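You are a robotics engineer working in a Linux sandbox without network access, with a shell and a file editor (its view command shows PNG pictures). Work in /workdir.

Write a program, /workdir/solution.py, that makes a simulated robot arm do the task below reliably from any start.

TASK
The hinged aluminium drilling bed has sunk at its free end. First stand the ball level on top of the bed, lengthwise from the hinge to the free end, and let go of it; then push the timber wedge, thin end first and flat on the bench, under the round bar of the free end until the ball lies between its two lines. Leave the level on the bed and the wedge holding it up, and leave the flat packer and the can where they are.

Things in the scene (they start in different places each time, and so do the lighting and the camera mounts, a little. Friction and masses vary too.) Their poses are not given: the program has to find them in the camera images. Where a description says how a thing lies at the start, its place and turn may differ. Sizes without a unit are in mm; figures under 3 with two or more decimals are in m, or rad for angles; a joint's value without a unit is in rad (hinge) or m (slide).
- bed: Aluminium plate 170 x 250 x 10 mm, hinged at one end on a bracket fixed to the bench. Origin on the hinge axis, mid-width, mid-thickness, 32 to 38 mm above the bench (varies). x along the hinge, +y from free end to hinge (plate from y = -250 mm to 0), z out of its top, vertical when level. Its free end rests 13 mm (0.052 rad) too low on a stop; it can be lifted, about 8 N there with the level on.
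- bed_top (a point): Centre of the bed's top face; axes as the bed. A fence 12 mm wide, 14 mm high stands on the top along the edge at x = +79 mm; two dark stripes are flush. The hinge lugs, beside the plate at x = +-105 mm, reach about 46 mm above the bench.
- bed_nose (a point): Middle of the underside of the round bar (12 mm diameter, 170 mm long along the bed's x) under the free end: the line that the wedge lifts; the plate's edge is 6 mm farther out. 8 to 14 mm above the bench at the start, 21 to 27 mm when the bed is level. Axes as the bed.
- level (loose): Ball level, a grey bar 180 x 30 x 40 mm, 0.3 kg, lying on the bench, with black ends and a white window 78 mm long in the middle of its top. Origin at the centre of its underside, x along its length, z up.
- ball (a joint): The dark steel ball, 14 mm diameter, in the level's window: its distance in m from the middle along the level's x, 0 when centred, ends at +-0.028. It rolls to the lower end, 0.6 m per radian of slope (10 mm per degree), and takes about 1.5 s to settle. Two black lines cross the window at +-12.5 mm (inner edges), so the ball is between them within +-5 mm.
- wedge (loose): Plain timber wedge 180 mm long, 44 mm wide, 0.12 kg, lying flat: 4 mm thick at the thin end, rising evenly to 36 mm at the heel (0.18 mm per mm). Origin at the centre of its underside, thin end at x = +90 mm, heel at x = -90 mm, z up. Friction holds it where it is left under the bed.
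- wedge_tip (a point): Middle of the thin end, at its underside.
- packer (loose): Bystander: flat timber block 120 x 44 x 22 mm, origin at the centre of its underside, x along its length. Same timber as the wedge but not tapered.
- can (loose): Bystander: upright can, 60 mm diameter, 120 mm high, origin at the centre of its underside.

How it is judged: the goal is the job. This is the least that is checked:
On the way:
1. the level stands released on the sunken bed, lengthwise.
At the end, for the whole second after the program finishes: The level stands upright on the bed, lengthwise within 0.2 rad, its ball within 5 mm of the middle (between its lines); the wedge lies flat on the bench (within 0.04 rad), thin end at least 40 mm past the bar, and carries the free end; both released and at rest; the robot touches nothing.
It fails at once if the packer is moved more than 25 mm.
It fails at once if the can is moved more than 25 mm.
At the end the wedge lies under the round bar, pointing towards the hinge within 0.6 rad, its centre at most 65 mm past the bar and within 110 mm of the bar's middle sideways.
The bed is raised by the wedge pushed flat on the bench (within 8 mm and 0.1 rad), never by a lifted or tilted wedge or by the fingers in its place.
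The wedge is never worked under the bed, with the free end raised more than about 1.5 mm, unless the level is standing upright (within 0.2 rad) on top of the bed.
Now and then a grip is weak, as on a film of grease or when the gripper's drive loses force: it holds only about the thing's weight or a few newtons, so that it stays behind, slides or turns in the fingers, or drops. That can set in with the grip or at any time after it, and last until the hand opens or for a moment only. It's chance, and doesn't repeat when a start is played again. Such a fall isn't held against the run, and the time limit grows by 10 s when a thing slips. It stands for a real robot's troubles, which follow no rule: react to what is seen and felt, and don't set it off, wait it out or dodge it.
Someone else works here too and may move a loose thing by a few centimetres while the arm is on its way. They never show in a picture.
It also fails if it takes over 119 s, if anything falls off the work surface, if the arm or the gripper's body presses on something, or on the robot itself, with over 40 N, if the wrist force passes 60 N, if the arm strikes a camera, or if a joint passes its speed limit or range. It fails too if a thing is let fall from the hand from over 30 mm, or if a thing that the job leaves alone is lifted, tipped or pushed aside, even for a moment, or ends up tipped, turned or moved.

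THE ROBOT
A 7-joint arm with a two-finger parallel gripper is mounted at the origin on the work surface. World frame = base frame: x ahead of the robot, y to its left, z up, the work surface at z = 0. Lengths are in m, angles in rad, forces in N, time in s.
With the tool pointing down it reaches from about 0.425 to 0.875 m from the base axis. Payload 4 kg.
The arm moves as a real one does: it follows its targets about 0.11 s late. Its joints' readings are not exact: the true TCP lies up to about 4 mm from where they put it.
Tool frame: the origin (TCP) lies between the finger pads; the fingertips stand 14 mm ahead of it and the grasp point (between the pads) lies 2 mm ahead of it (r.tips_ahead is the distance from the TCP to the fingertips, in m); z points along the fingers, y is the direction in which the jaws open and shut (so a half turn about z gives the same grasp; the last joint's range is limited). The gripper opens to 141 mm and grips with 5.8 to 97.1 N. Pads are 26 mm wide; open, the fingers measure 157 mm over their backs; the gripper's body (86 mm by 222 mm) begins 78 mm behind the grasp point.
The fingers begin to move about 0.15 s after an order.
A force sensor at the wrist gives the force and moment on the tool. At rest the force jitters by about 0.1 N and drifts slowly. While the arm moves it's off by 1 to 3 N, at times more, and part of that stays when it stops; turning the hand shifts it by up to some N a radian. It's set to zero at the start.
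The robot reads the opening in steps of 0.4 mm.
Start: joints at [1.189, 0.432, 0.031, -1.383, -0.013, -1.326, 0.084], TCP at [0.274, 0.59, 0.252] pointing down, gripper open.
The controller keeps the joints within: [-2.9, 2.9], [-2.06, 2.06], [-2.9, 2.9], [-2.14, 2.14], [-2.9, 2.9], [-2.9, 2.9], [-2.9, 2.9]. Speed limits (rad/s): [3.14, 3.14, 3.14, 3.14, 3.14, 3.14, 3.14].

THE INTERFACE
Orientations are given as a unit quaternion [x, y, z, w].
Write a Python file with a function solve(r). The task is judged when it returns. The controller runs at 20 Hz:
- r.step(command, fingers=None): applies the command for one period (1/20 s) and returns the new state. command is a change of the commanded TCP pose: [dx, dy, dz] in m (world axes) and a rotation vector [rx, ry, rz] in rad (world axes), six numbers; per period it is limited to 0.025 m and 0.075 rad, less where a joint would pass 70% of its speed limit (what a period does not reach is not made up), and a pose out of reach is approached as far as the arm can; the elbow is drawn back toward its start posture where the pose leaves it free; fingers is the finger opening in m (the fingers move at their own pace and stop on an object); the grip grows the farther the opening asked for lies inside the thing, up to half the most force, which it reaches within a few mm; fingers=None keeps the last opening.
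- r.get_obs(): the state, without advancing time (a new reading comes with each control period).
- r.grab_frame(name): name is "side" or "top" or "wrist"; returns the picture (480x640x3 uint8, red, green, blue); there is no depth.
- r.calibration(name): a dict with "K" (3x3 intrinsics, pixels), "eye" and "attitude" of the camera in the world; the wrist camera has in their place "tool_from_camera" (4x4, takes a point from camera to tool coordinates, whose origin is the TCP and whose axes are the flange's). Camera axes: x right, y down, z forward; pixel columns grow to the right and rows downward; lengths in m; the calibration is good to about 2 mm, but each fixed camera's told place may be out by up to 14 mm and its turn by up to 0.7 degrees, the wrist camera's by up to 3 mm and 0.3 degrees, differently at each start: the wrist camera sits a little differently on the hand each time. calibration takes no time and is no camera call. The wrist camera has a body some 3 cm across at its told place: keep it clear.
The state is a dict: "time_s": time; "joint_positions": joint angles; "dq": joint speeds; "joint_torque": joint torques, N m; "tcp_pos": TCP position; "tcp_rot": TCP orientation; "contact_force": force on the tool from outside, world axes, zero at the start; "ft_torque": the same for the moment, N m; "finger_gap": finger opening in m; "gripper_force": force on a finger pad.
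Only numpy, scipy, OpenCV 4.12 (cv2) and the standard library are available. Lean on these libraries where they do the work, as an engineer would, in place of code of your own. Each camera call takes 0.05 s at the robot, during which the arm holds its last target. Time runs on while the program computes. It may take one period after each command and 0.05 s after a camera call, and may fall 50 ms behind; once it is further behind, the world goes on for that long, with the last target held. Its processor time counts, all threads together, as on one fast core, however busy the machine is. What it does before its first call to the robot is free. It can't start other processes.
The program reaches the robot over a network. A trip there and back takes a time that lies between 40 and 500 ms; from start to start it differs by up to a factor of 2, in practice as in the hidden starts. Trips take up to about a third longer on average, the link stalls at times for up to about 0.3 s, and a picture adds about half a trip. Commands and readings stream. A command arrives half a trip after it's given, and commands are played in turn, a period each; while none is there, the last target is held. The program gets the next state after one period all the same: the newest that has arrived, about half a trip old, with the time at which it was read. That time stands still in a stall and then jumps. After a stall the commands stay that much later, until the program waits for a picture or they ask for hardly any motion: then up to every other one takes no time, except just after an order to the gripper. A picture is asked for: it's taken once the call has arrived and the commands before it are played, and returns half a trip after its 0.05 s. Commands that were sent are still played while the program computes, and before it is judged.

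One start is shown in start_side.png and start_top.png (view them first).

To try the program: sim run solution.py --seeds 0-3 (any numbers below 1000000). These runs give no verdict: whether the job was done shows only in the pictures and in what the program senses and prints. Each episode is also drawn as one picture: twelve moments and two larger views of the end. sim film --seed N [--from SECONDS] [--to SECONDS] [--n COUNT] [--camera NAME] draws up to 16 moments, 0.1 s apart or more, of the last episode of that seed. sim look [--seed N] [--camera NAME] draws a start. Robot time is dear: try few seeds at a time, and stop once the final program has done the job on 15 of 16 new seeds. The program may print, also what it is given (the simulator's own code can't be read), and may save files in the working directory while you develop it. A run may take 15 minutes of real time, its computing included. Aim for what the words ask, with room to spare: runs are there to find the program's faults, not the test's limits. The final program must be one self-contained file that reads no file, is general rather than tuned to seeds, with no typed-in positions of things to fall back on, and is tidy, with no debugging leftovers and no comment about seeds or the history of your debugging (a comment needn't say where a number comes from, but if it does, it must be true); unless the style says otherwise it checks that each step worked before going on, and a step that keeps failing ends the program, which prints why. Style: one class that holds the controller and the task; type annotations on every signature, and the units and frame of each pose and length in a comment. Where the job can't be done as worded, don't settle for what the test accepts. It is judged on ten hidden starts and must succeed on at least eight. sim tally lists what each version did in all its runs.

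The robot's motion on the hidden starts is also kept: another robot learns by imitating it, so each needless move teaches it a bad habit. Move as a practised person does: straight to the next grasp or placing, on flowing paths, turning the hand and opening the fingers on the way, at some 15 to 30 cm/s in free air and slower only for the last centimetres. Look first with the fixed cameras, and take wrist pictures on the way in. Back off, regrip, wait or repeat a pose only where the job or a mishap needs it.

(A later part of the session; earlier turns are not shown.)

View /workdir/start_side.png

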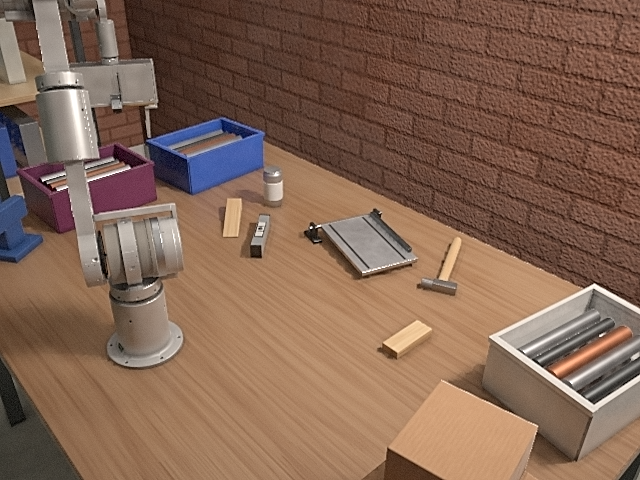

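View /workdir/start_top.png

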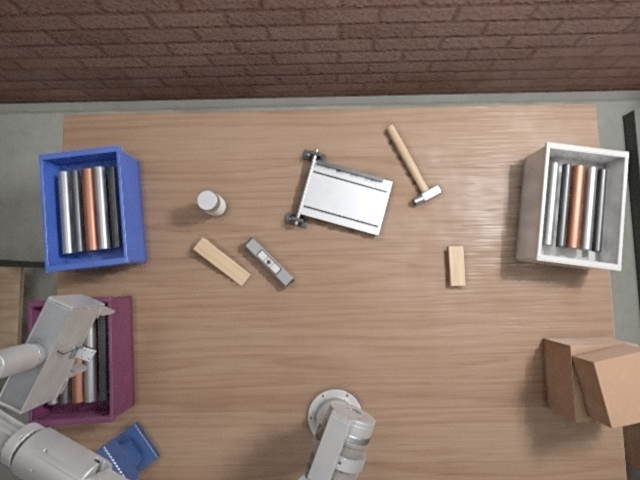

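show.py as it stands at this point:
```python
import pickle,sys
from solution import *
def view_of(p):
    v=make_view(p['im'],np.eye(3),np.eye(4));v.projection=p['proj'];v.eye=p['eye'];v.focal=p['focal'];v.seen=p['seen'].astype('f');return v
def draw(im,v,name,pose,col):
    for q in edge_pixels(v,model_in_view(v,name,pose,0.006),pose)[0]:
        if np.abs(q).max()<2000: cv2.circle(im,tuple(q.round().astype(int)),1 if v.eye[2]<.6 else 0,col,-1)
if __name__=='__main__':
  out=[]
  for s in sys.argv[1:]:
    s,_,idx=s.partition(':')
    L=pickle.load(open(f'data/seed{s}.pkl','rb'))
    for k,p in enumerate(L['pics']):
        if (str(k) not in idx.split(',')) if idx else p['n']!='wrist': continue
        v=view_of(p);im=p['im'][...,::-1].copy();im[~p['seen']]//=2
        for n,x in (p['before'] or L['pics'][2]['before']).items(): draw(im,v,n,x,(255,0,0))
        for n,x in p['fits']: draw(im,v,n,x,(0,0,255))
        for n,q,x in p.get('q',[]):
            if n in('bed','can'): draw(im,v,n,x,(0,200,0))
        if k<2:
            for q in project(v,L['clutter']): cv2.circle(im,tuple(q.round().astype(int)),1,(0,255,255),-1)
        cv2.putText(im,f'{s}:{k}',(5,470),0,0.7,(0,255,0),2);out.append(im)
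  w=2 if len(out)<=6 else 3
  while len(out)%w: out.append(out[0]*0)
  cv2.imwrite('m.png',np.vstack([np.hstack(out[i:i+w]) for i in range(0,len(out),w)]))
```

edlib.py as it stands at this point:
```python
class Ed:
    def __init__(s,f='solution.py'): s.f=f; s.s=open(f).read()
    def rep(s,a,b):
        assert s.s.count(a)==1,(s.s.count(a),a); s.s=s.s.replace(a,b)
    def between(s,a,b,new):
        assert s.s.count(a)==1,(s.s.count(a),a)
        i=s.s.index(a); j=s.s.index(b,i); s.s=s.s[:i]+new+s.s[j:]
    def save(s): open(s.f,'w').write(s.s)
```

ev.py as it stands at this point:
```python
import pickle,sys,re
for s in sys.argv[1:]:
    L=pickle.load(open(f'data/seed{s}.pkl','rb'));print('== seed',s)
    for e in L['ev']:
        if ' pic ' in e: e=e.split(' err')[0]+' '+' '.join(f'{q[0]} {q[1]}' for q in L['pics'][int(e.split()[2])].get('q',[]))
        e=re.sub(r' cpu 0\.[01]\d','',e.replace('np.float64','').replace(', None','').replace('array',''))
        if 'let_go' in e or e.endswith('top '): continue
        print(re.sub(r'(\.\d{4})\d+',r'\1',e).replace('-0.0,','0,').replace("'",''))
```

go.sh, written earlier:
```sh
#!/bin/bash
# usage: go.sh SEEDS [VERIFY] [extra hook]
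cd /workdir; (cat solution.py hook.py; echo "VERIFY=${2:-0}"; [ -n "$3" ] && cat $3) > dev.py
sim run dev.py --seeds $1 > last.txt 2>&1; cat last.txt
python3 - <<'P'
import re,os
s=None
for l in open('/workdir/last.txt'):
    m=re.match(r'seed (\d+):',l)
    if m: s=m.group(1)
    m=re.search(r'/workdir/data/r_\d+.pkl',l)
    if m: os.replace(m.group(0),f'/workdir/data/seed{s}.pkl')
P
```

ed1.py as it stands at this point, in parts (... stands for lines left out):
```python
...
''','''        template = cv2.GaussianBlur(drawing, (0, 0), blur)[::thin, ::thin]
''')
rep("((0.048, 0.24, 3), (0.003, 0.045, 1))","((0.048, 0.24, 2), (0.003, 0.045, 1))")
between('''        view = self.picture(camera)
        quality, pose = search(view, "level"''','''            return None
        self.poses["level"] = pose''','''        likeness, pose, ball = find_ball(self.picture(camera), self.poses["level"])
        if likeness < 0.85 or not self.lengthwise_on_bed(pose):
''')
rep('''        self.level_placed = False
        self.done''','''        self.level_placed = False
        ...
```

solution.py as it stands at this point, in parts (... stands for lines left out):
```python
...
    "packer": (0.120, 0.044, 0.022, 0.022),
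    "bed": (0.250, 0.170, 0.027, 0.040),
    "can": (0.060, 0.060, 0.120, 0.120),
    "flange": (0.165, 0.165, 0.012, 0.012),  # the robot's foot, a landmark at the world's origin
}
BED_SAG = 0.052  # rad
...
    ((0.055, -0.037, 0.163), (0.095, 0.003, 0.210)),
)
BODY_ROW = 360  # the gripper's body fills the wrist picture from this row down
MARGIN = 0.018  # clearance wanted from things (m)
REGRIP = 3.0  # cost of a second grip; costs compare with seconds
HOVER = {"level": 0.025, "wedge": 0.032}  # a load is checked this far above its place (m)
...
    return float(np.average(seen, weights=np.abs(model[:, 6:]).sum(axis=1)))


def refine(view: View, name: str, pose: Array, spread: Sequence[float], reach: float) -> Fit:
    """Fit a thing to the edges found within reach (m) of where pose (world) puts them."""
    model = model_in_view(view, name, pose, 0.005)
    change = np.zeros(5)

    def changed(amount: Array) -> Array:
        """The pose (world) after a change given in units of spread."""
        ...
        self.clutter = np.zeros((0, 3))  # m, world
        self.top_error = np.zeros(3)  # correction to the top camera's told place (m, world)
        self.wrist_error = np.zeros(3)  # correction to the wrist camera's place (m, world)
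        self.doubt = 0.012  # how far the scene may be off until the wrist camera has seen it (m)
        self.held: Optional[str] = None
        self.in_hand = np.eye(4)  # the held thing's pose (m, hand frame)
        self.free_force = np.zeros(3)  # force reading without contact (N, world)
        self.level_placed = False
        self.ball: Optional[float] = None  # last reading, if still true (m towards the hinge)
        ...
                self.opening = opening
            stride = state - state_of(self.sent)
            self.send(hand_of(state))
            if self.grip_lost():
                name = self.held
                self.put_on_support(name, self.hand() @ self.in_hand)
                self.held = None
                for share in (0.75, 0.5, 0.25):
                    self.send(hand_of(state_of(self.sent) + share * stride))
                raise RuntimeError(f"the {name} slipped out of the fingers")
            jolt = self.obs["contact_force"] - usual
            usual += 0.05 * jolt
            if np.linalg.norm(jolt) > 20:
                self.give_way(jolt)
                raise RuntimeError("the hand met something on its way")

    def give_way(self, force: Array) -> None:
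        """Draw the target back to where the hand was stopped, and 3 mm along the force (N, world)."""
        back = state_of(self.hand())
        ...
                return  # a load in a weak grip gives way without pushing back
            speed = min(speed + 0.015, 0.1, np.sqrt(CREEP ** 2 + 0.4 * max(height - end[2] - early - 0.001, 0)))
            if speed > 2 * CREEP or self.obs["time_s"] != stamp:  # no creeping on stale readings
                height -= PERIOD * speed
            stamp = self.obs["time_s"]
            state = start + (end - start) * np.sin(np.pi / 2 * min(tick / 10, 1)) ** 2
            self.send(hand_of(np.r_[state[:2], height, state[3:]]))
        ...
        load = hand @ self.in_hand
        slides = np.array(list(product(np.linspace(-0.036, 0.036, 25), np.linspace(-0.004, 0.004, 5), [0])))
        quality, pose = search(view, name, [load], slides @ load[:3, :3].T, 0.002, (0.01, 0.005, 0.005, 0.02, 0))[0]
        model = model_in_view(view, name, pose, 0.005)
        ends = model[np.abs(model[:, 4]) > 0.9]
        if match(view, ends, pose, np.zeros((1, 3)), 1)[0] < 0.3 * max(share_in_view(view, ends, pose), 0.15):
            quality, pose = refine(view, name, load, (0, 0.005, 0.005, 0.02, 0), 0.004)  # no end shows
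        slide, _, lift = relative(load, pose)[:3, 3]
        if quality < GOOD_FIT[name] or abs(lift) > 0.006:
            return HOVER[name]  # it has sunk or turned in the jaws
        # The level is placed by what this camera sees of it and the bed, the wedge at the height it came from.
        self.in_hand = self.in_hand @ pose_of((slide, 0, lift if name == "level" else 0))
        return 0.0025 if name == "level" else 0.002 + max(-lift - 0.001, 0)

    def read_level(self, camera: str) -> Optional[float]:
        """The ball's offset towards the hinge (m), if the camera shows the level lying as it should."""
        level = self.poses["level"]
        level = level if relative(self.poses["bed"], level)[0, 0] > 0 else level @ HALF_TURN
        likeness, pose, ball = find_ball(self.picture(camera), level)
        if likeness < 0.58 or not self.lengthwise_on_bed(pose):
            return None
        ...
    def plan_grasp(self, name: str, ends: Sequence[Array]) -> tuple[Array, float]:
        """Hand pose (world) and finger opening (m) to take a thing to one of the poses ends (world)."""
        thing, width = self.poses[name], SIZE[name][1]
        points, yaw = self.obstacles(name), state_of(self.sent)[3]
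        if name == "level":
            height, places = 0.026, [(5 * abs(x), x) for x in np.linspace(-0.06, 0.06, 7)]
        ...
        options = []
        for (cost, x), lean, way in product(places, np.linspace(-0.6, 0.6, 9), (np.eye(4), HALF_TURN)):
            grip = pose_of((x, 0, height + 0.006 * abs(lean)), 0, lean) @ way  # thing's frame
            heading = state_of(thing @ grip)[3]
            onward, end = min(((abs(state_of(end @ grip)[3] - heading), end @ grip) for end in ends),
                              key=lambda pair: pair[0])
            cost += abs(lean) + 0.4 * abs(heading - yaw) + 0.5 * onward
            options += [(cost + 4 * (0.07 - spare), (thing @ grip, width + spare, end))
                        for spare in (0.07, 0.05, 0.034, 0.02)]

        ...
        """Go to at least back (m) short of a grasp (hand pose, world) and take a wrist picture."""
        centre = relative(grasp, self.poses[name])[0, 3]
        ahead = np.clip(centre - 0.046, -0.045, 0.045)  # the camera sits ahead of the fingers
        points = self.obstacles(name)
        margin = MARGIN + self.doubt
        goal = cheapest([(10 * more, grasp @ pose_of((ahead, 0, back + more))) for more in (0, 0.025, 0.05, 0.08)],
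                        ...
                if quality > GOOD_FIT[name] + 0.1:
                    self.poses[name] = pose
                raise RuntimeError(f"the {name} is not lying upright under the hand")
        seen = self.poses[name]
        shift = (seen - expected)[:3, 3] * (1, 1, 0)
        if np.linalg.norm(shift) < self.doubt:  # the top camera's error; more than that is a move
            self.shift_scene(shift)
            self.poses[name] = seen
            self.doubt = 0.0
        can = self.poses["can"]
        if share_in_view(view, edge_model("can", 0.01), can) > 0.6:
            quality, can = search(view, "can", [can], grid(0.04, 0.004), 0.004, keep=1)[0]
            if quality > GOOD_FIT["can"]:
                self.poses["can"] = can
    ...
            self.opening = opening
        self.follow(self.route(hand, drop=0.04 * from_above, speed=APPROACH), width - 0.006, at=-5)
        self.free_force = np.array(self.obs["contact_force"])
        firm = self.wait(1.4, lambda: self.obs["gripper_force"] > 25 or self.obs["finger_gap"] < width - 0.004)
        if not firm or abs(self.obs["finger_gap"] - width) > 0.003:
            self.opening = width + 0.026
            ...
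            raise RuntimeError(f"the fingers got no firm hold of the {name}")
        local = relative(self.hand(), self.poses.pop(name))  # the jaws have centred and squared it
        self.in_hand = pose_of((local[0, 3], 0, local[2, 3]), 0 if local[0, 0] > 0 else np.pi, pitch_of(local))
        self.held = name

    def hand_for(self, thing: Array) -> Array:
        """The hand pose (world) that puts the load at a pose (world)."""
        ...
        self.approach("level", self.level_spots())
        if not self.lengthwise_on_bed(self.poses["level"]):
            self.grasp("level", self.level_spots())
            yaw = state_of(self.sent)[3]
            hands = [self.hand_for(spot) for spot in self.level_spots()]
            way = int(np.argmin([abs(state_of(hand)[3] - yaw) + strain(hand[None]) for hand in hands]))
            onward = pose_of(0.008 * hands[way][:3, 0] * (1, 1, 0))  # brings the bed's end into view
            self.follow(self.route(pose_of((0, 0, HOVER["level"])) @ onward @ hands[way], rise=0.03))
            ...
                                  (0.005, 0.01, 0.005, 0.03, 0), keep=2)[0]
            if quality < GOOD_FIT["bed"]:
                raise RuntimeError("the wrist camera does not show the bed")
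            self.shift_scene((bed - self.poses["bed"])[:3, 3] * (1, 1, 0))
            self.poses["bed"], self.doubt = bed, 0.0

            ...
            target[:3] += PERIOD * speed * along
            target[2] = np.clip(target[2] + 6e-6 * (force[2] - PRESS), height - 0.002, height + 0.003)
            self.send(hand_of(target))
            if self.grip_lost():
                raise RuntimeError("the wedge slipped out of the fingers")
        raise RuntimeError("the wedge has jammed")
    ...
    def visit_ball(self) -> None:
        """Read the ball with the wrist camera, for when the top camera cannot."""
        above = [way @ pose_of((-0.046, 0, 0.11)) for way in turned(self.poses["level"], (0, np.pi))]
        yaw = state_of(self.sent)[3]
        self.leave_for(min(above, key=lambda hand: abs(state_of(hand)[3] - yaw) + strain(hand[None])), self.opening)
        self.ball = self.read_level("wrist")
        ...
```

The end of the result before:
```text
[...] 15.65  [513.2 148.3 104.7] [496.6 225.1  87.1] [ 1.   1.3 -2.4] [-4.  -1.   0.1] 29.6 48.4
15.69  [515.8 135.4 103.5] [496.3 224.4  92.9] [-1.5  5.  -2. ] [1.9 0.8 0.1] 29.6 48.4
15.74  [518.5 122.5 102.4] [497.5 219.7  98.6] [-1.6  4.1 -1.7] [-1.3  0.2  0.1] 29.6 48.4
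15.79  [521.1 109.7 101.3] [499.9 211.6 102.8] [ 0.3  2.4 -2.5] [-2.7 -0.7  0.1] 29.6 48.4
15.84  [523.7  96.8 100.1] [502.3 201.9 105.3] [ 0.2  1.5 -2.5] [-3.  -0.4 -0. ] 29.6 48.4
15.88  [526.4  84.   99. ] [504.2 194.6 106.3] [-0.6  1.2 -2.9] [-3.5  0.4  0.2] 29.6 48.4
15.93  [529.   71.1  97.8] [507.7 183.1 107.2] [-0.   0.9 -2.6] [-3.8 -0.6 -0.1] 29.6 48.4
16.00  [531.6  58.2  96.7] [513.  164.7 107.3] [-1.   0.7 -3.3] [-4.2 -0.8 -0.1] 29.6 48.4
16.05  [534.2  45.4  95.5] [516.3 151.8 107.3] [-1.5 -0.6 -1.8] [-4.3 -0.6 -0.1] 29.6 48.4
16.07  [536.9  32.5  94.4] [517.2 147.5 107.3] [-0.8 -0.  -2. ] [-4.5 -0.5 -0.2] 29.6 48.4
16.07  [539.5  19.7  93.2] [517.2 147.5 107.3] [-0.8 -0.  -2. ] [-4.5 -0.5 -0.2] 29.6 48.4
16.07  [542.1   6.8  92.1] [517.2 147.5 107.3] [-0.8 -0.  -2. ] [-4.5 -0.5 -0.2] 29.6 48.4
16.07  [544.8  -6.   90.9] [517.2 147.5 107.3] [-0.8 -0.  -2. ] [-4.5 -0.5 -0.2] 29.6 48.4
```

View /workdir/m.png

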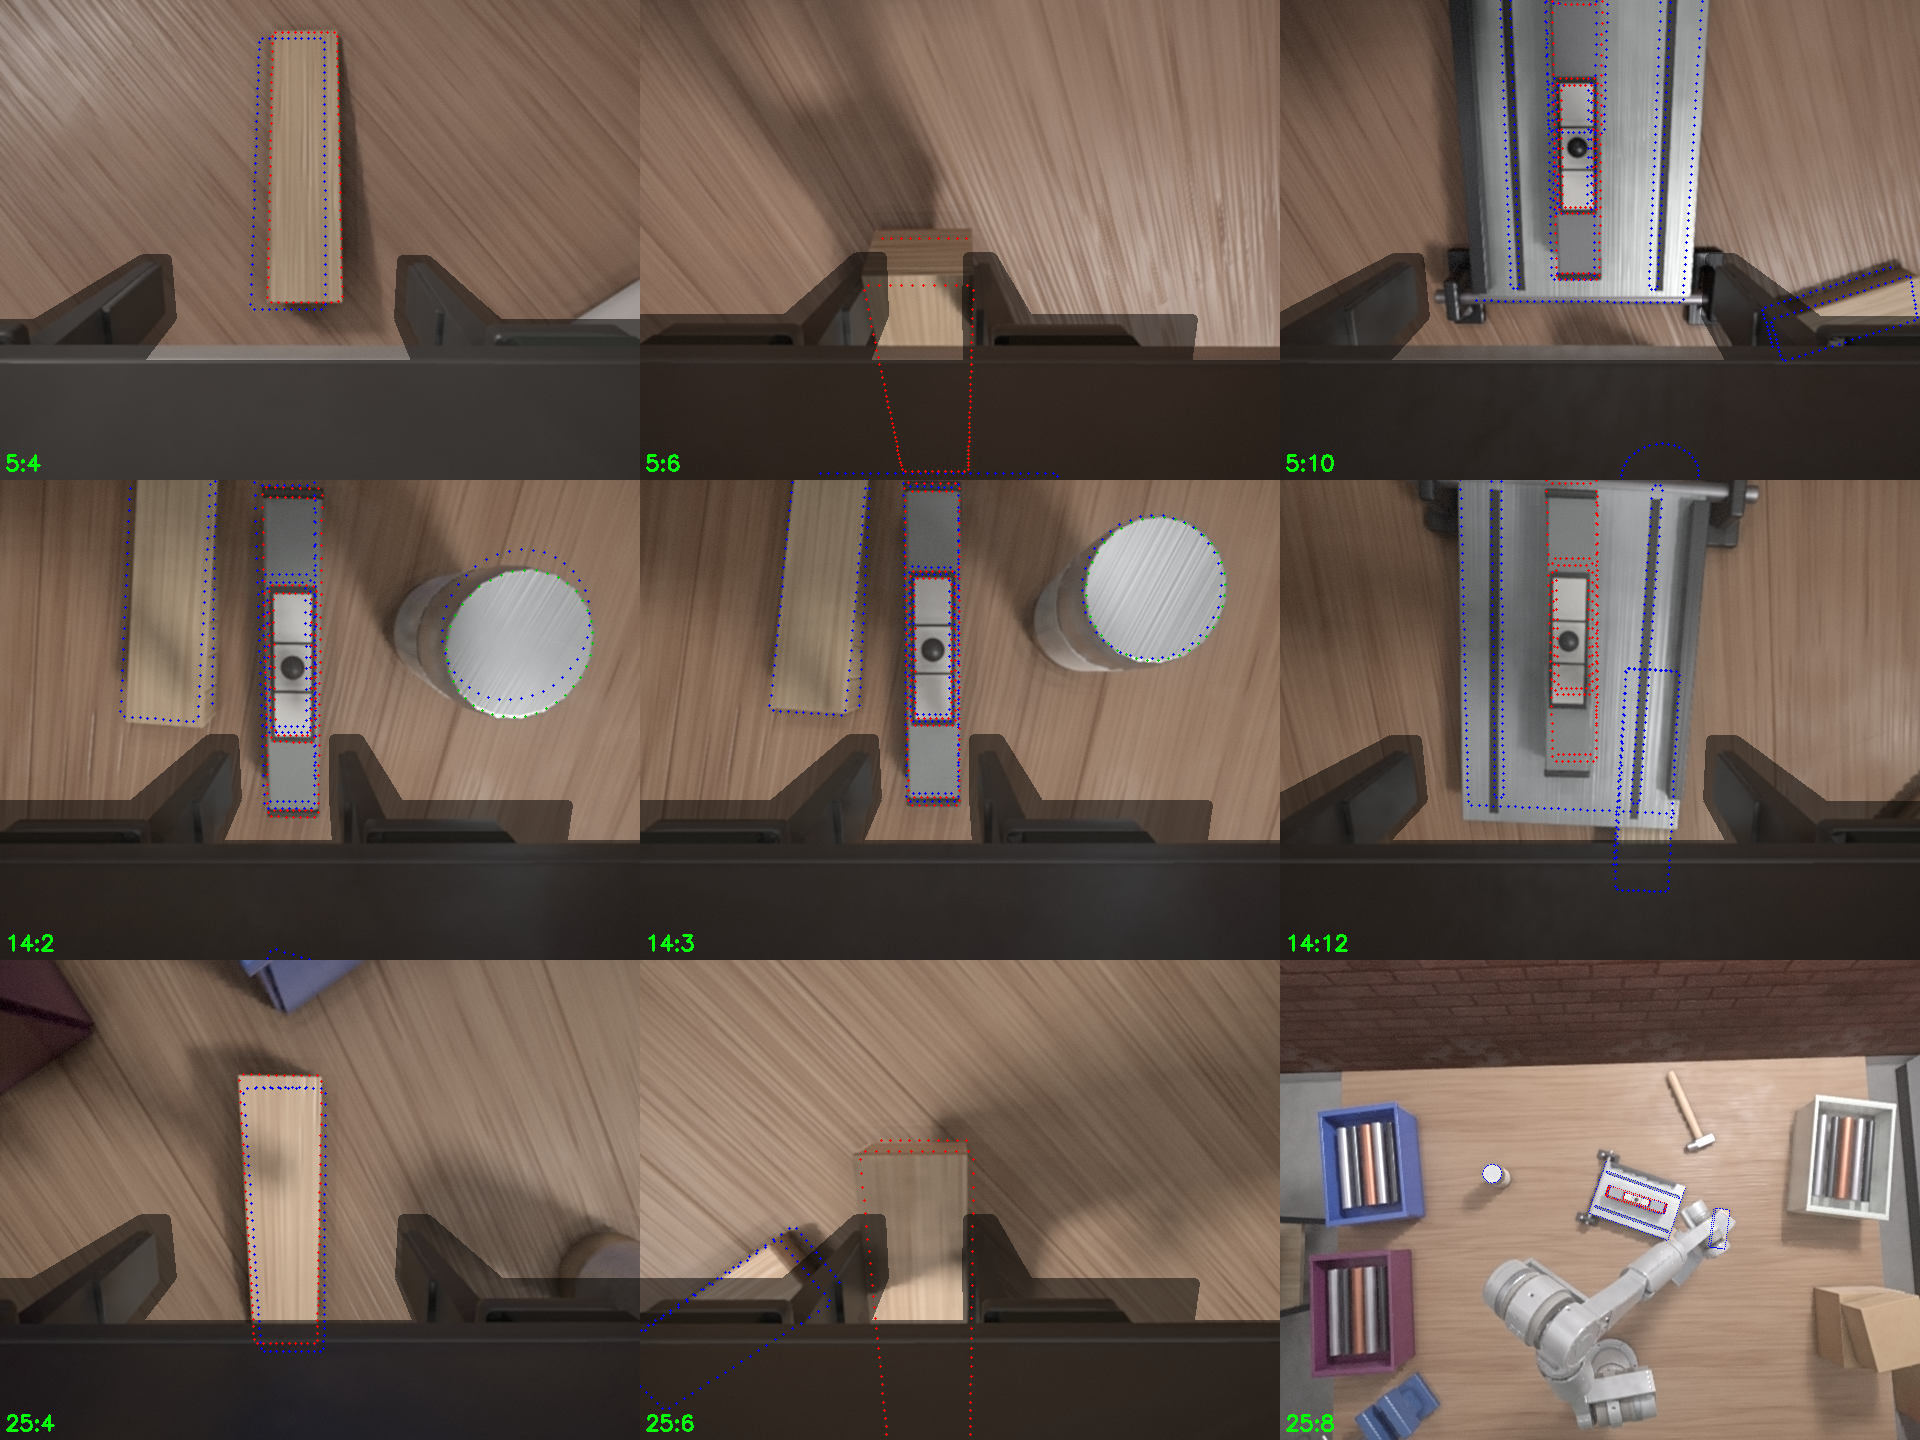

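```bash
cd /workdir; cat > t9.py <<'E'
import pickle,numpy as np,sys
import solution
from solution import *
from show import view_of
np.set_printoptions(precision=1,suppress=True,linewidth=200)
c=lambda p:complex(*p[:2,3])*1000
for s in sys.argv[1:]:
    L=pickle.load(open(f'data/seed{s}.pkl','rb'));v=view_of(L['pics'][0])
    B=L['pics'][2]['before'];raw={}
    for n in('bed','level','wedge'): raw[n]=c(search(v,n,[B[n]],grid(.03,.003),.003)[0][1])
    w={'bed':c(L['poses']['bed']),'level':c(L['pics'][2]['fits'][0][1]),'wedge':c([f[1] for p in L['pics'] for f in p['fits'] if f[0]=='wedge'][0])}
    line=s
    for d in (.161,.165,.169):
        SIZE['flange']=(d,d,.012,.012)
        f=c(search(v,'flange',[np.eye(4)],grid(.036,.003),.003,(.02,.02,0,0,0))[0][1])
        a=w['bed']/(raw['bed']-f)
        line+=f" | bed {np.round(w['bed']-raw['bed']+f):9} wedge sim {np.round(w['wedge']-a*(raw['wedge']-f)):9} lev {np.round(w['level']-a*(raw['level']-f)):9}"
    print(line,' transl',np.round(w['wedge']-raw['wedge']-w['bed']+raw['bed']))
E
python3 t9.py 0 1 2 3 5 14 25
```

```text
0 | bed  (-1+10j) wedge sim   (-2-0j) lev   (-1+2j) | bed   (-3+8j) wedge sim   (-3+0j) lev   (-2+2j) | bed   (-5+7j) wedge sim   (-5+1j) lev   (-3+2j)  transl (-8-3j)
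1 | bed    (4+2j) wedge sim    (1-1j) lev   (-2+2j) | bed    (2+1j) wedge sim    (1-3j) lev   (-3+2j) | bed    (1-1j) wedge sim    (1-4j) lev   (-4+2j)  transl (1-4j)
2 | bed   (-1+4j) wedge sim   (-3-0j) lev  (22-10j) | bed   (-3+3j) wedge sim   (-4+1j) lev   (21-9j) | bed   (-5+1j) wedge sim   (-6+2j) lev   (21-8j)  transl (-6-2j)
3 | bed    (1+1j) wedge sim    (1+2j) lev (-14+22j) | bed   (-1-0j) wedge sim        3j lev (-15+22j) | bed   (-3-2j) wedge sim   (-1+4j) lev (-16+22j)  transl (1+2j)
5 | bed   (5+10j) wedge sim    (5+5j) lev        5j | bed    (3+8j) wedge sim    (5+3j) lev   (-0+4j) | bed    (1+7j) wedge sim    (5+1j) lev   (-1+3j)  transl (10-3j)
14 | bed    (6+6j) wedge sim   (6-12j) lev   (5-11j) | bed    (4+4j) wedge sim   (4-11j) lev   (3-10j) | bed    (2+3j) wedge sim   (3-10j) lev   (2-10j)  transl -10j
25 | bed    (4-4j) wedge sim   (-2+1j) lev   (-1-1j) | bed    (2-6j) wedge sim   (-5+3j) lev   (-2+1j) | bed    (1-7j) wedge sim   (-7+4j) lev   (-3+1j)  transl 7j
```

```bash
cd /workdir; python3 - <<'E'
from edlib import *
e=Ed()
e.rep("(0.165, 0.165, 0.012, 0.012)","(0.167, 0.167, 0.012, 0.012)")
e.rep('''def refine(view''','''def end_shows(view: View, name: str, pose: Array) -> bool:
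    """Whether the picture shows an end of a thing at pose (world), which fixes it lengthwise."""
    model = model_in_view(view, name, pose, 0.005)
    ends = model[np.abs(model[:, 4]) > 0.9]
    return match(view, ends, pose, np.zeros((1, 3)), 1)[0] > 0.25 * max(share_in_view(view, ends, pose), 0.2)


def refine(view''')
e.between("        model = model_in_view(view, name, pose, 0.005)\n        ends = model[np.abs(model[:, 4]) > 0.9]\n        if match","        # The level is placed",'''        if not end_shows(view, name, pose):
            quality, pose = refine(view, name, load, (0, 0.005, 0.005, 0.02, 0), 0.004)
        slide, _, lift = relative(load, pose)[:3, 3]
        if self.weak or abs(lift) > 0.007:
            return HOVER[name]  # it has sunk or turned in the jaws
        if quality < 0.7 * GOOD_FIT[name]:
            return 0.012
''')
e.rep('''            self.shift_scene((bed - self''','''            if not end_shows(view, "bed", bed):
                bed = bed @ pose_of((relative(bed, self.poses["bed"])[0, 3], 0, 0))
            self.shift_scene((bed - self''')
e.between("        seen = self.poses[name]\n","        can = self.poses",'''        seen = self.poses[name]
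        shift = (seen - expected)[:3, 3] * (1, 1, 0)
        if np.linalg.norm(shift) < TOP_ERROR:  # more than that is a move, not the top camera's error
            if self.doubt:
                self.shift_scene(shift)
                self.poses[name], self.doubt = seen, 0.0
            elif name == "wedge" and not self.wedge_in_place():
                self.clutter[np.linalg.norm(self.clutter - seen[:3, 3], axis=1) < 0.3] += shift
''')
e.rep("self.doubt = 0.012 ","self.doubt = TOP_ERROR ")
e.rep("MARGIN = 0.018","TOP_ERROR = 0.013  # of the top camera, once the robot's flange has corrected it (m)\nFIRM = 30.0  # a sound grip is stronger than this (N)\nMARGIN = 0.018")
e.between("            heading = state_of(thing @ grip)[3]","            options += [",'''            hand = thing @ grip
            onward, end = min(((effort(hand, end @ grip), end @ grip) for end in ends), key=lambda pair: pair[0])
            cost += abs(lean) + effort(self.sent, hand) + onward
''')
e.rep("(thing @ grip, width + spare, end)","(hand, width + spare, end)")
e.rep("points, yaw = self.obstacles(name), state_of(self.sent)[3]","points = self.obstacles(name)")
e.rep('''def flow(''','''def effort(start: Array, end: Array) -> float:
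    """Cost of going between two hand poses (world): the time, and a little for turning at all."""
    states = np.array([state_of(start), state_of(end)])
    return float(leg_times(states, CRUISE)[0] + 0.2 * abs(states[1, 3] - states[0, 3]))


def flow(''')
e.rep('''            yaw = state_of(self.sent)[3]
            hands = [''','''            hands = [''')
e.rep("abs(state_of(hand)[3] - yaw) + strain(hand[None]) for hand in hands","effort(self.sent, hand) + strain(hand[None]) for hand in hands")
e.rep('''        yaw = state_of(self.sent)[3]
        self.leave_for(min(above, key=lambda hand: abs(state_of(hand)[3] - yaw) + strain(hand[None])), self.opening)''','''        self.leave_for(min(above, key=lambda hand: effort(self.sent, hand) + strain(hand[None])), self.opening)''')
e.rep('''                height -= PERIOD * speed
''','''                # The arm is stiff: past the earliest contact, the target stays close to the last reading.
                height = min(height, max(height - PERIOD * speed, min(end[2] + early, measured) - 0.003))
''')
e.rep('''        level = self.poses["level"]
        level = level if''','''        view = self.picture(camera)
        if camera == "wrist" and not self.sight(view, "level"):
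            return None
        level = self.poses["level"]
        level = level if''')
e.rep("find_ball(self.picture(camera), level)","find_ball(view, level)")
e.rep('''        self.free_force = np.zeros(3)''','''        self.weak = False  # whether the grip on the held thing has faltered
        self.free_force = np.zeros(3)''')
e.rep("        self.held = name\n","        self.held, self.weak = name, False\n")
e.rep('self.obs["gripper_force"] > 25','self.obs["gripper_force"] > FIRM')
e.rep('''            jolt = self.obs''','''            if self.held and not self.weak and self.obs["gripper_force"] < FIRM:
                self.weak = True
                if self.held == "wedge":  # held by its heel it will droop, and must not be dragged along
                    self.pull_over(path, index)
                    raise RuntimeError("the grip on the wedge went weak")
            jolt = self.obs''')
e.rep('''    def give_way(''','''    def pull_over(self, path: Array, index: int) -> None:
        """From index on a path of hand states, go to the nearest one with free bench under the load."""
        lowered = np.array([hand_of(state) for state in path])
        lowered[:, 2, 3] -= (lowered @ self.in_hand)[:, 2, 3]
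        free = self.room(self.obstacles(), lowered, SIZE[self.held][1] + 0.026) > 0.008
        free[[0, -1]] = True
        stop = min(np.flatnonzero(free), key=lambda other: abs(other - index - 2))
        way = path[index:stop + 1] if stop > index else path[stop:index + 1][::-1]
        self.follow(flow(np.vstack([way, way[-1]]), CRUISE, blend=4))

    def give_way(''')
e.rep('''            if self.grip_lost():
                raise RuntimeError("the wedge slipped out of the fingers")''','''            if self.obs["gripper_force"] < FIRM:
                raise RuntimeError("the grip on the wedge went weak")''')
e.save()
E
./go.sh 5,14,24,28,33,42 1; python3 ev.py 5 14 24 28 33 42 | grep -v -e 'pic .* top' -e 'grasp (0'
```

```text
seed 5: ran (32.68 s, 1.29 s of it while the program computed)
  peaks (forces smoothed over 0.04 s; joint_speed as a share of its limit): {'wrist_N': 16.69, 'joint_speed': 0.4}
  printed:
    Done after 29.6 s: the ball lies between its lines.
    wrist check of ball, mm: 0.0
    /workdir/data/r_462407.pkl
seed 14: ran (40.52 s, 1.53 s of it while the program computed)
  peaks (forces smoothed over 0.04 s; joint_speed as a share of its limit): {'wrist_N': 20.74, 'joint_speed': 0.29}
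  printed:
    35.1 s, wedge_bed: the wedge does not follow the fingers
    Done after 37.4 s: the ball lies between its lines.
    wrist check of ball, mm: 1.0
    /workdir/data/r_573620.pkl
seed 24: ran (32.09 s, 1.16 s of it while the program computed)
  peaks (forces smoothed over 0.04 s; joint_speed as a share of its limit): {'wrist_N': 18.23, 'joint_speed': 0.38}; upsets: ['level was moved 35 mm at 2.8 s']
  printed:
    Done after 28.5 s: the ball lies between its lines.
    wrist check of ball, mm: 1.25
    /workdir/data/r_890915.pkl
seed 28: ran (39.01 s, 1.42 s of it while the program computed)
  peaks (forces smoothed over 0.04 s; joint_speed as a share of its limit): {'wrist_N': 18.58, 'joint_speed': 0.43}
  printed:
    Done after 35.6 s: the ball lies between its lines.
    wrist check of ball, mm: -0.5
    /workdir/data/r_750205.pkl
seed 33: ran (41.32 s, 1.48 s of it while the program computed)
  peaks (forces smoothed over 0.04 s; joint_speed as a share of its limit): {'wrist_N': 14.16, 'joint_speed': 0.33}; upsets: ['level was moved 18 mm at 3.1 s']
  printed:
    20.8 s, wedge_bed: the grip on the wedge went weak
    25.2 s, wedge_bed: the grip on the wedge went weak
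    Done after 38.3 s: the ball lies between its lines.
    wrist check of ball, mm: -0.75
    /workdir/data/r_56609.pkl
seed 42: ran (36.63 s, 0.79 s of it while the program computed)
  peaks (forces smoothed over 0.04 s; joint_speed as a share of its limit): {'wrist_N': 16.54, 'joint_speed': 0.38}
  printed:
    Done after 33.4 s: the ball lies between its lines.
    wrist check of ball, mm: -0.5
    /workdir/data/r_154117.pkl
seed 5 drawn, picture: /workdir/pics/film_20_5.png
seed 14 drawn, picture: /workdir/pics/film_20_14.png
seed 24 drawn, picture: /workdir/pics/film_20_24.png
seed 28 drawn, picture: /workdir/pics/film_20_28.png
seed 33 drawn, picture: /workdir/pics/film_20_33.png
seed 42 drawn, picture: /workdir/pics/film_20_42.png
6 run
== seed 5
  0.92 pic 1 side bed 0.84 level 0.79 can 0.73 wedge 0.75 packer 0.69 wedge 0.75 wedge 0.74 wedge 0.66 wedge 0.47 flange 0.83
  0.92 shift_scene [-1.8 -4.2 -0. ]
  0.92 survey {bed: [606.0, 167.5, 0.0, 67.4, -0.0], level: [470.0, 24.2, 0.0, 151.8, -0.0], can: [636.0, 397.4, 0.0, 0.2, -0.0], wedge: [459.0, -379.1, 0.0, 50.0, -0.0], packer: [452.2, 396.4, 0.0, 178.2, -0.0]} cpu 2.41
  0.92 plan_grasp (level, [0.0, 0, 26.0, 0.0, -0.0], 0.064)
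  0.92 route (59, zmax, (0.252), room, 0.059)
  4.88 pic 2 wrist level 0.88
  4.88 sight (level, True, [472.2, 33.3, 0.0, 152.3, 0.0], moved, [2.4, -9.0, 0.0, 0.6, -0.0], werr, 2.7)
  4.88 shift_scene [2.2 9.  0. ]
  4.88 plan_grasp (level, [0.0, 0, 26.0, 0.0, -0.0], 0.064)
  4.88 route (24, zmax, (0.101), room, 0.017)
  6.60 route (41, zmax, (0.085), room, 0.025)
  9.08 pic 3 wrist level 0.55 bed 0.84
  9.08 sight_load ([2.0, 0.0, -26.7, 0.0, -0.1], [1.8, 0.0, -24.8, 0.0, -0.1], 0.0025)
  9.08 shift_scene [-0.7 -1.2  0. ]
 10.38 touch_down (z-goal, 0.7, (0.0025,), ([-1.6, -1.4,  9.1]), bedz, (1.5))
 11.09 plan_lane [-229.0, 0.0, -1.5, 0, -0.0]
 11.09 plan_grasp (wedge, [-71.0, 0.0, 23.8, 0, -17.2], 0.114) cpu 0.27
 11.09 route (63, zmax, (0.109), room, 0.011) cpu 0.35
 14.83 pic 4 wrist wedge 0.69 wedge 0.51
 14.83 sight (wedge, True, [470.6, -375.1, 0.0, 50.3, 0.0], moved, [3.6, -10.2, 0.0, 0.3, -0.0], werr, 2.7)
 15.21 read_level (-28.25) cpu 0.60
 15.21 plan_grasp (wedge, [-71.0, 0.0, 23.8, 0.0, -17.2], 0.114) cpu 0.22
 15.21 route (21, zmax, (0.1), room, 0.006)
 17.19 route (38, zmax, (0.055), room, 0.006) cpu 0.22
 19.57 pic 6 wrist wedge 0.66
 19.57 sight_load ([62.2, 0.0, -42.7, 0.0, 17.1], [64.1, 0.0, -43.2, 0.0, 17.1], 0.002) cpu 0.91
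 21.08 touch_down (z-goal, 0.0, (0.002,), ([-0.4, -0.4,  7.6]), bedz, (1.5))
 23.99 slide (108.1, depth, 79.9, ([-2.7, -6.1,  1. ]))
 25.27 read_level (-16.5) cpu 0.21
 26.51 slide (37.7, depth, 118.7, ([-2.8, -6.3,  2.6]))
 27.71 read_level (-0.25)
 29.58 read_level (-0.5)
 29.58 VERIFY
 29.58 route (22, zmax, (0.183), room, 0.04)
 31.13 pic 10 wrist level 0.61 ball 0.77
 31.13 sight (level, True, [611.2, 180.4, 42.7, 67.5, -2.8], moved, [0.3, -0.2, 6.9, -0.2, -0.0], werr, 2.7) cpu 0.38
 31.13 read_level (0.0) cpu 0.55
== seed 14
  0.88 pic 1 side bed 0.87 level 0.82 can 0.75 wedge 0.76 packer 0.73 wedge 0.76 wedge 0.68 wedge 0.65 wedge 0.33 flange 0.81
  0.88 shift_scene [-0.7 -6.5 -0. ]
  0.88 survey {bed: [573.1, -37.4, 0.0, 81.5, -0.0], level: [483.3, 293.7, 0.0, 101.4, -0.0], can: [566.3, 330.6, 0.0, 0, -0.0], wedge: [406.1, 332.9, 0.0, 97.3, -0.0], packer: [452.7, -367.8, 0.0, 162.0, -0.0]} cpu 2.73
  0.88 plan_grasp (level, [-60.0, 0.0, 26.0, 0, -0.0], 0.05)
  0.88 route (54, zmax, (0.252), room, 0.023) cpu 0.28
  4.81 pic 2 wrist level 0.85 can 0.68
  4.81 sight (level, True, [486.5, 287.7, 0.0, 100.9, 0.0], moved, [-6.5, -2.0, 0.0, -0.5, -0.0], werr, 0.1) cpu 0.39
  4.81 shift_scene [ 3.2 -6.   0. ]
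  4.81 plan_grasp (level, [-60.0, 0.0, 26.0, 0, -0.0], 0.05)
  4.81 route (22, zmax, (0.101), room, 0.01)
  6.66 route (44, zmax, (0.107), room, 0.014)
  9.44 pic 3 wrist level 0.58 bed 0.95
  9.44 sight_load ([62.3, 0.0, -26.6, 0.0, -0.1], [62.3, 0.0, -26.6, 0.0, -0.1], 0.025) cpu 0.36
  9.44 shift_scene [-2.3  0.4  0. ]
 14.75 touch_down (z-goal, 1.7, (0.025,), ([-1.4,  0.6,  6.4]), bedz, (1.8))
 15.32 plan_lane [-229.0, -60.0, -1.8, 0, -0.0]
 15.32 plan_grasp (wedge, [-71.0, 0, 22.0, 0.0, -0.0], 0.114)
 15.32 route (48, zmax, (0.131), room, 0.012)
 18.40 pic 4 wrist wedge 0.73 wedge 0.49
 18.40 sight (wedge, True, [409.3, 327.0, 0.0, 96.6, 0.0], moved, [-0.6, -2.2, 0.0, -0.7, -0.0], werr, 0.1)
 18.88 read_level (-27.75) cpu 0.22
 18.88 plan_grasp (wedge, [-71.0, 0.0, 22.0, 0.0, -0.0], 0.114)
 18.88 route (22, zmax, (0.097), room, 0.018)
 20.86 route (75, zmax, (0.148), room, 0.014) cpu 0.45
 25.31 pic 6 wrist wedge 0.63
 25.31 sight_load ([73.3, 0.0, -21.8, 0.0, -0.2], [73.3, 0.0, -21.8, 0.0, -0.2], 0.002) cpu 0.33
 27.02 touch_down (z-goal, 0, (0.002,), ([-0.6,  0.1,  6.1]), bedz, (1.8))
 29.57 slide (107.4, depth, 80.0, ([-1.4, -7.2,  5. ]))
 30.84 read_level (-14.75) cpu 0.32
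 32.10 slide (33.7, depth, 116.9, ([-1.6, -7. ,  4.8]))
 33.44 read_level (1.5)
 33.83 slide (-3.4, depth, 118.4, ([-1.8, -6.5,  5.2]))
 35.15 read_level (1.75)
 35.90 plan_lane [-229.0, -60.0, -1.8, 0, -0.0]
 35.90 plan_grasp (wedge, [-71.0, 0.0, 22.0, 0.0, -0.0], 0.114)
 35.90 route (18, zmax, (0.097), room, 0.013)
 37.39 pic 10 wrist wedge 0.63 wedge 0.44
 37.39 sight (wedge, True, [619.1, -142.6, 0.0, 81.0, 0.0], moved, [1.7, 1.1, 1.0, 0.6, -0.7], werr, 0.1)
 37.39 VERIFY
 37.39 route (20, zmax, (0.184), room, 0.039)
 38.93 pic 11 wrist level 0.54 ball 0.71
 38.93 sight (level, True, [571.9, -31.8, 44.8, 81.2, -2.9], moved, [0.6, 1.6, 7.7, -1.2, -0.0], werr, 0.1)
 38.93 read_level (1.0) cpu 0.28
== seed 24
  0.67 pic 1 side bed 0.87 level 0.8 can 0.73 wedge 0.76 packer 0.69 wedge 0.76 wedge 0.62 wedge 0.66 wedge 0.25 flange 0.8
  0.67 shift_scene [  8.1 -12.8  -0. ]
  0.67 survey {bed: [657.1, 1.9, 0.0, 73.2, -0.0], level: [447.7, 136.8, 0.0, 137.8, -0.0], can: [598.6, 338.3, 0.0, -0.1, -0.0], wedge: [528.0, -444.8, 0.0, 95.8, -0.0], packer: [437.0, 430.5, 0.0, -11.4, -0.0]} cpu 2.34
  0.67 plan_grasp (level, [0.0, 0.0, 26.0, 0, -0.0], 0.1)
  0.67 route (51, zmax, (0.252), room, 0.052)
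  4.19 pic 2 wrist level 0.85
  4.19 sight (level, True, [414.3, 121.6, 0.0, 137.9, 0.0], moved, [14.6, 33.8, 0.0, 0.1, -0.0], werr, 2.5) cpu 0.23
  4.19 plan_grasp (level, [0.0, 0.0, 26.0, 0.0, -0.0], 0.1)
  4.19 route (26, zmax, (0.101), room, 0.033)
  6.31 route (42, zmax, (0.111), room, 0.025) cpu 0.21
  8.88 pic 3 wrist level 0.63 bed 0.85
  8.88 sight_load ([2.3, 0.0, -26.5, 0.0, -0.2], [0.5, 0.0, -25.4, 0.0, -0.2], 0.0025) cpu 0.51
  8.88 shift_scene [-0.1  1.4  0. ]
 10.18 touch_down (z-goal, 1.4, (0.0025,), ([-2.8,  0.5, 15.6]), bedz, (0.5))
 10.68 plan_lane [-229.0, 0.0, -0.5, 0, -0.0]
 10.68 plan_grasp (wedge, [-71.0, 0.0, 22.9, 180.0, 8.6], 0.114) cpu 0.37
 10.68 route (61, zmax, (0.11), room, 0.011)
 14.30 pic 4 wrist wedge 0.65 wedge 0.5
 14.30 sight (wedge, True, [535.3, -447.4, 0.0, 95.3, 0.0], moved, [-4.8, -6.9, 0.0, -0.5, -0.0], werr, 2.5)
 14.67 read_level (-28.75)
 14.67 plan_grasp (wedge, [-71.0, 0, 22.9, 180.0, 8.6], 0.114)
 14.67 route (24, zmax, (0.104), room, 0.01)
 16.73 route (31, zmax, (0.053), room, 0.01)
 18.76 pic 6 wrist wedge 0.48
 18.76 sight_load ([-69.8, 0.0, -32.6, 180.0, 8.8], [-68.3, 0, -32.3, 180.0, 8.8], 0.002) cpu 0.64
 20.28 touch_down (z-goal, 0.1, (0.002,), ([-0.4, -0. ,  6.6]), bedz, (0.5))
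 22.93 slide (107.1, depth, 88.3, ([-2.2, -6. ,  7.3]))
 24.32 read_level (-10.25) cpu 0.24
 25.31 slide (23.4, depth, 111.5, ([-2. , -5.8,  5.6]))
 26.51 read_level (0.5)
 28.49 read_level (0.5)
 28.49 VERIFY
 28.49 route (30, zmax, (0.188), room, 0.043)
 30.48 pic 10 wrist level 0.55 ball 0.68
 30.48 sight (level, True, [658.6, 9.6, 38.2, 73.9, -2.8], moved, [-2.5, -3.0, 2.8, -0.8, 0.0], werr, 2.5) cpu 0.50
 30.48 read_level (1.25) cpu 0.79
== seed 28
  0.65 pic 1 side bed 0.87 level 0.77 can 0.74 wedge 0.71 packer 0.71 wedge 0.71 wedge 0.71 wedge 0.66 wedge 0.25 flange 0.81
  0.65 shift_scene [ 3.3 -5.8 -0. ]
  0.65 survey {bed: [572.8, 94.4, 0.0, 62.7, -0.0], level: [411.2, 292.4, 0.0, 21.8, -0.0], can: [617.5, 315.0, 0.0, -0.1, -0.0], wedge: [493.7, 424.4, 0.0, 179.1, -0.0], packer: [490.9, -335.5, 0.0, 0.2, -0.0]} cpu 2.48
  0.65 plan_grasp (level, [0.0, 0, 26.0, 0.0, -0.0], 0.1)
  0.65 route (37, zmax, (0.252), room, 0.065)
  3.43 pic 2 wrist level 0.85
  3.43 sight (level, True, [414.6, 287.6, 0.0, 21.2, 0.0], moved, [1.4, -5.8, 0.0, -0.6, -0.0], werr, 2.5)
  3.43 shift_scene [ 3.4 -4.8  0. ]
  3.43 plan_grasp (level, [0.0, 0.0, 26.0, 0.0, -0.0], 0.1)
  3.43 route (24, zmax, (0.101), room, 0.035)
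  5.42 route (37, zmax, (0.106), room, 0.023)
  7.77 pic 3 wrist level 0.57 bed 0.83
  7.77 sight_load ([-0.4, 0.0, -26.2, 0.0, -0.1], [-0.1, 0.0, -23.7, 0.0, -0.1], 0.0025)
  7.77 shift_scene [-4.1 -0.8  0. ]
  9.11 touch_down (z-goal, 1.4, (0.0025,), ([-1.9, -0.4,  8.1]), bedz, (2.9))
  9.63 plan_lane [-229.0, 0, -2.9, 0, -0.0]
  9.63 plan_grasp (wedge, [-40.0, 0.0, 22.0, 180.0, -0.0], 0.114) cpu 0.55
  9.63 route (43, zmax, (0.131), room, 0.011)
 12.40 pic 4 wrist wedge 0.63 wedge 0.54
 12.40 sight (wedge, True, [497.2, 420.1, 0.0, 177.8, 0.0], moved, [-4.1, -1.3, 0.0, -1.3, -0.0], werr, 2.5)
 12.79 read_level (-27.75) cpu 0.49
 12.79 plan_grasp (wedge, [-40.0, 0, 22.0, 180.0, -0.0], 0.114) cpu 0.21
 12.79 route (24, zmax, (0.097), room, 0.019)
 14.91 route (66, zmax, (0.104), room, 0.014) cpu 0.22
 18.70 pic 6 wrist wedge 0.61
 18.70 sight_load ([-40.9, 0.0, -21.2, 180.0, 0.2], [-40.4, 0, -21.2, 180.0, 0.2], 0.002) cpu 0.40
 20.22 touch_down (z-goal, 0.3, (0.002,), ([-0.1, -1. ,  7.6]), bedz, (2.9))
 20.67 plan_grasp (wedge, [-71.0, 0.0, 22.9, 180.0, 8.6], 0.114)
 20.67 route (15, zmax, (0.023), room, 0.011)
 25.01 slide (107.1, depth, 80.0, ([-4.1, -5.7,  9.7]))
 26.24 read_level (-15.5) cpu 1.04
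 27.53 slide (35.4, depth, 123.4, ([-2.5, -4.8,  3.2]))
 28.75 read_level (2.0) cpu 0.93
 30.11 slide (-4.6, depth, 123.4, ([1.9, 2.3, 1.9]))
 31.38 read_level (-2.0)
 32.23 slide (4.6, depth, 114.9, ([-3.8, -3.6,  1.7]))
 33.48 read_level (-1.25) cpu 1.88
 35.59 read_level (-0.5)
 35.59 VERIFY
 35.59 route (29, zmax, (0.191), room, 0.04)
 37.51 pic 12 wrist level 0.63 ball 0.67
 37.51 sight (level, True, [574.9, 96.7, 39.8, 62.6, -2.9], moved, [-0.5, -2.6, 1.9, -1.9, -0.0], werr, 2.5)
 37.51 read_level (-0.5) cpu 0.26
== seed 33
  0.62 pic 1 side bed 0.85 level 0.73 can 0.75 wedge 0.58 packer 0.61 wedge 0.58 wedge 0.49 wedge 0.57 wedge 0.15 flange 0.8
  0.62 shift_scene [ 4.7 -2.7 -0. ]
  0.62 survey {bed: [637.4, 93.7, 0.0, 66.8, -0.0], level: [506.9, 246.1, 0.0, 90.6, -0.0], can: [624.7, 368.7, 0.0, 0, -0.0], wedge: [371.5, -275.8, 0.0, -5.3, -0.0], packer: [409.0, 380.4, 0.0, 10.4, -0.0]} cpu 4.70
  0.62 plan_grasp (level, [40.0, 0, 26.0, 0.0, -0.0], 0.1)
  0.62 route (44, zmax, (0.252), room, 0.04)
  4.11 pic 2 wrist level 0.86
  4.11 sight (level, True, [517.7, 253.3, 0.0, 90.9, 0.0], moved, [7.1, -10.9, 0.0, 0.3, -0.0], werr, 1.4)
  4.11 shift_scene [10.8  7.2  0. ]
  4.11 plan_grasp (level, [0.0, 0.0, 26.0, 0, -0.0], 0.064)
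  4.11 route (21, zmax, (0.101), room, 0.016)
  5.72 route (34, zmax, (0.105), room, 0.022)
  7.95 pic 3 wrist level 0.58 bed 0.81
  7.95 sight_load ([2.1, 0.0, -26.7, 0.0, -0.1], [1.9, 0.0, -24.9, 0.0, -0.1], 0.0025)
  7.95 shift_scene [-17.2   1.8   0. ]
  9.32 touch_down (z-goal, 1.1, (0.0025,), ([-1.4, -0. ,  6.9]), bedz, (3.7))
  9.78 plan_lane [-229.0, 0, -3.7, 0, -0.0]
  9.78 plan_grasp (wedge, [-20.0, 0, 22.0, 0, -0.0], 0.114) cpu 0.40
  9.78 route (51, zmax, (0.111), room, 0.011)
 12.84 pic 4 wrist wedge 0.53 wedge 0.36
 12.84 sight (wedge, True, [373.7, -272.2, 0.0, -5.4, 0.0], moved, [9.0, -4.5, 0.0, -0.1, -0.0], werr, 1.4)
 13.32 read_level (-28.0)
 13.32 plan_grasp (wedge, [-71.0, 0.0, 22.9, 0.0, 8.6], 0.114) cpu 0.31
 13.32 route (21, zmax, (0.097), room, 0.035)
 15.18 route (35, zmax, (0.055), room, 0.014)
 17.45 pic 6 wrist wedge 0.74
 17.45 sight_load ([72.2, 0.0, -12.7, 0.0, -8.7], [72.2, 0.0, -12.7, 0.0, -8.7], 0.002)
 18.99 touch_down (z-goal, -0.3, (0.002,), ([-0.3,  0.3,  5.9]), bedz, (3.7))
 19.42 plan_grasp (wedge, [-71.0, 0, 22.9, 0, -8.6], 0.114)
 19.42 route (15, zmax, (0.023), room, 0.011)
 21.39 plan_lane [-229.0, 0, -3.7, 0, -0.0]
 21.39 plan_grasp (wedge, [-71.0, 0.0, 22.0, 0.0, -0.0], 0.114)
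 21.39 route (18, zmax, (0.097), room, 0.013)
 22.69 pic 7 wrist wedge 0.61 wedge 0.41
 22.69 sight (wedge, True, [545.8, -106.2, 0.0, 67.1, 0.0], moved, [5.5, -1.0, 0.1, -0.4, -0.1], werr, 1.4)
 23.17 read_level (-28.0) cpu 0.22
 23.17 plan_grasp (wedge, [-71.0, 0.0, 22.9, 0.0, -8.6], 0.114)
 23.17 route (22, zmax, (0.097), room, 0.035)
 25.87 plan_lane [-229.0, 0, -3.7, 0, -0.0]
 25.87 plan_grasp (wedge, [-71.0, 0, 22.0, 0, 0.0], 0.114)
 25.87 route (18, zmax, (0.097), room, 0.013)
 27.24 pic 9 wrist wedge 0.63 wedge 0.42
 27.24 sight (wedge, True, [545.8, -108.7, 0.0, 66.7, 0.0], moved, [-2.3, 1.0, 0, -0.6, -0.0], werr, 1.4)
 27.66 read_level (-28.0) cpu 0.57
 27.66 plan_grasp (wedge, [-71.0, 0.0, 22.9, 0, -8.6], 0.114)
 27.66 route (22, zmax, (0.097), room, 0.035)
 32.67 slide (104.8, depth, 79.2, ([-2. , -4.7,  6.1]))
 33.85 read_level (-17.75)
 35.10 slide (40.6, depth, 119.6, ([-2. , -4.4,  5.4]))
 36.29 read_level (-0.75)
 38.28 read_level (-0.5)
 38.28 VERIFY
 38.28 route (22, zmax, (0.185), room, 0.043)
 39.83 pic 14 wrist level 0.62 ball 0.75
 39.83 sight (level, True, [632.2, 113.7, 45.6, 67.1, -2.9], moved, [-2.4, -2.6, 7.2, -0.2, 0.0], werr, 1.4)
 39.83 read_level (-0.75) cpu 0.31
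== seed 42
  0.47 pic 1 side bed 0.8 level 0.79 can 0.74 wedge 0.62 packer 0.7 wedge 0.62 wedge 0.47 wedge 0.72 wedge 0.73 flange 0.81
  0.47 shift_scene [-2.4  6.6 -0. ]
  0.47 survey {bed: [660.5, -10.7, 0.0, 77.1, -0.0], level: [495.8, 285.4, 0.0, 114.7, -0.0], can: [606.7, 344.6, 0.0, -0.1, -0.0], wedge: [409.3, -391.9, 0.0, -113.8, -0.0], packer: [511.0, 426.2, 0.0, 3.3, -0.0]} cpu 1.85
  0.47 plan_grasp (level, [-60.0, 0.0, 26.9, 0.0, -8.6], 0.1)
  0.47 route (45, zmax, (0.252), room, 0.036)
  3.42 pic 2 wrist level 0.85 can 0.65
  3.42 sight (level, True, [489.9, 289.9, 0.0, 115.4, 0.0], moved, [6.6, 3.6, 0.0, 0.8, -0.0], werr, 0.2)
  3.42 shift_scene [-6.   4.5  0. ]
  3.42 plan_grasp (level, [-60.0, 0.0, 26.9, 0, -8.6], 0.1)
  3.42 route (21, zmax, (0.102), room, 0.017)
  5.20 route (43, zmax, (0.107), room, 0.015)
  7.71 pic 3 wrist level 0.67 bed 0.93
  7.71 sight_load ([56.7, 0.0, -36.2, 0.0, 8.5], [51.8, 0.0, -34.2, 0.0, 8.5], 0.0025)
  7.71 shift_scene [ 3.5 -0.8  0. ]
  9.05 touch_down (z-goal, 0.8, (0.0025,), ([0.2, 0.7, 9.4]), bedz, (3.0))
  9.44 plan_lane [-229.0, 0.0, -3.0, 0, -0.0]
  9.44 plan_grasp (wedge, [-71.0, 0.0, 22.9, 180.0, 8.6], 0.114)
  9.44 route (43, zmax, (0.109), room, 0.01)
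 11.95 pic 4 wrist wedge 0.68 wedge 0.6
 11.95 sight (wedge, True, [410.1, -387.7, 0.0, -113.4, 0.0], moved, [-1.8, 2.9, 0.0, 0.4, -0.0], werr, 0.2)
 12.22 read_level (None) cpu 0.26
 12.22 route (39, zmax, (0.145), room, 0.054)
 14.56 pic 6 wrist level 0.59 ball 0.66
 14.56 sight (level, True, [655.8, 3.4, 36.9, 77.2, -2.9], moved, [1.2, 1.0, -0.4, -0.3, -0.0], werr, 0.2)
 14.56 read_level (-28.5) cpu 0.31
 14.56 plan_lane [-229.0, 0.0, -3.0, 0, -0.0]
 14.56 plan_grasp (wedge, [-71.0, 0.0, 22.9, 180.0, 8.6], 0.114)
 14.56 route (39, zmax, (0.145), room, 0.055)
 17.07 pic 7 wrist wedge 0.69 wedge 0.61
 17.07 sight (wedge, True, [410.7, -387.4, 0.0, -113.3, 0.0], moved, [-0.5, 0.4, 0.0, 0.1, -0.0], werr, 0.2)
 17.07 plan_grasp (wedge, [-71.0, 0.0, 22.9, 180.0, 8.6], 0.114)
 17.07 route (23, zmax, (0.104), room, 0.035)
 18.93 route (63, zmax, (0.055), room, 0.014)
 22.52 pic 8 wrist wedge 0.09
 22.52 sight_load ([-65.3, 0.0, -33.7, 180.0, 8.7], [-65.3, 0.0, -33.7, 180.0, 8.7], 0.012)
 25.68 touch_down (z-goal, 0.3, (0.012,), ([-0.3,  0.2,  4.9]), bedz, (3.0))
 28.02 slide (107.3, depth, 80.5, ([-1.3, -5.2,  1.8]))
 29.26 read_level (-18.0) cpu 0.26
 30.65 slide (41.1, depth, 122.5, ([-1.4, -5.3,  4.8]))
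 31.80 read_level (0.0)
 33.35 read_level (0.25)
 33.35 VERIFY
 33.35 route (29, zmax, (0.19), room, 0.039)
 35.15 pic 12 wrist level 0.61 ball 0.7
 35.15 sight (level, True, [657.8, 6.7, 39.1, 77.7, -2.9], moved, [2.3, 0.6, 2.0, -0.7, 0.0], werr, 0.2)
 35.15 read_level (-0.5) cpu 0.33
```

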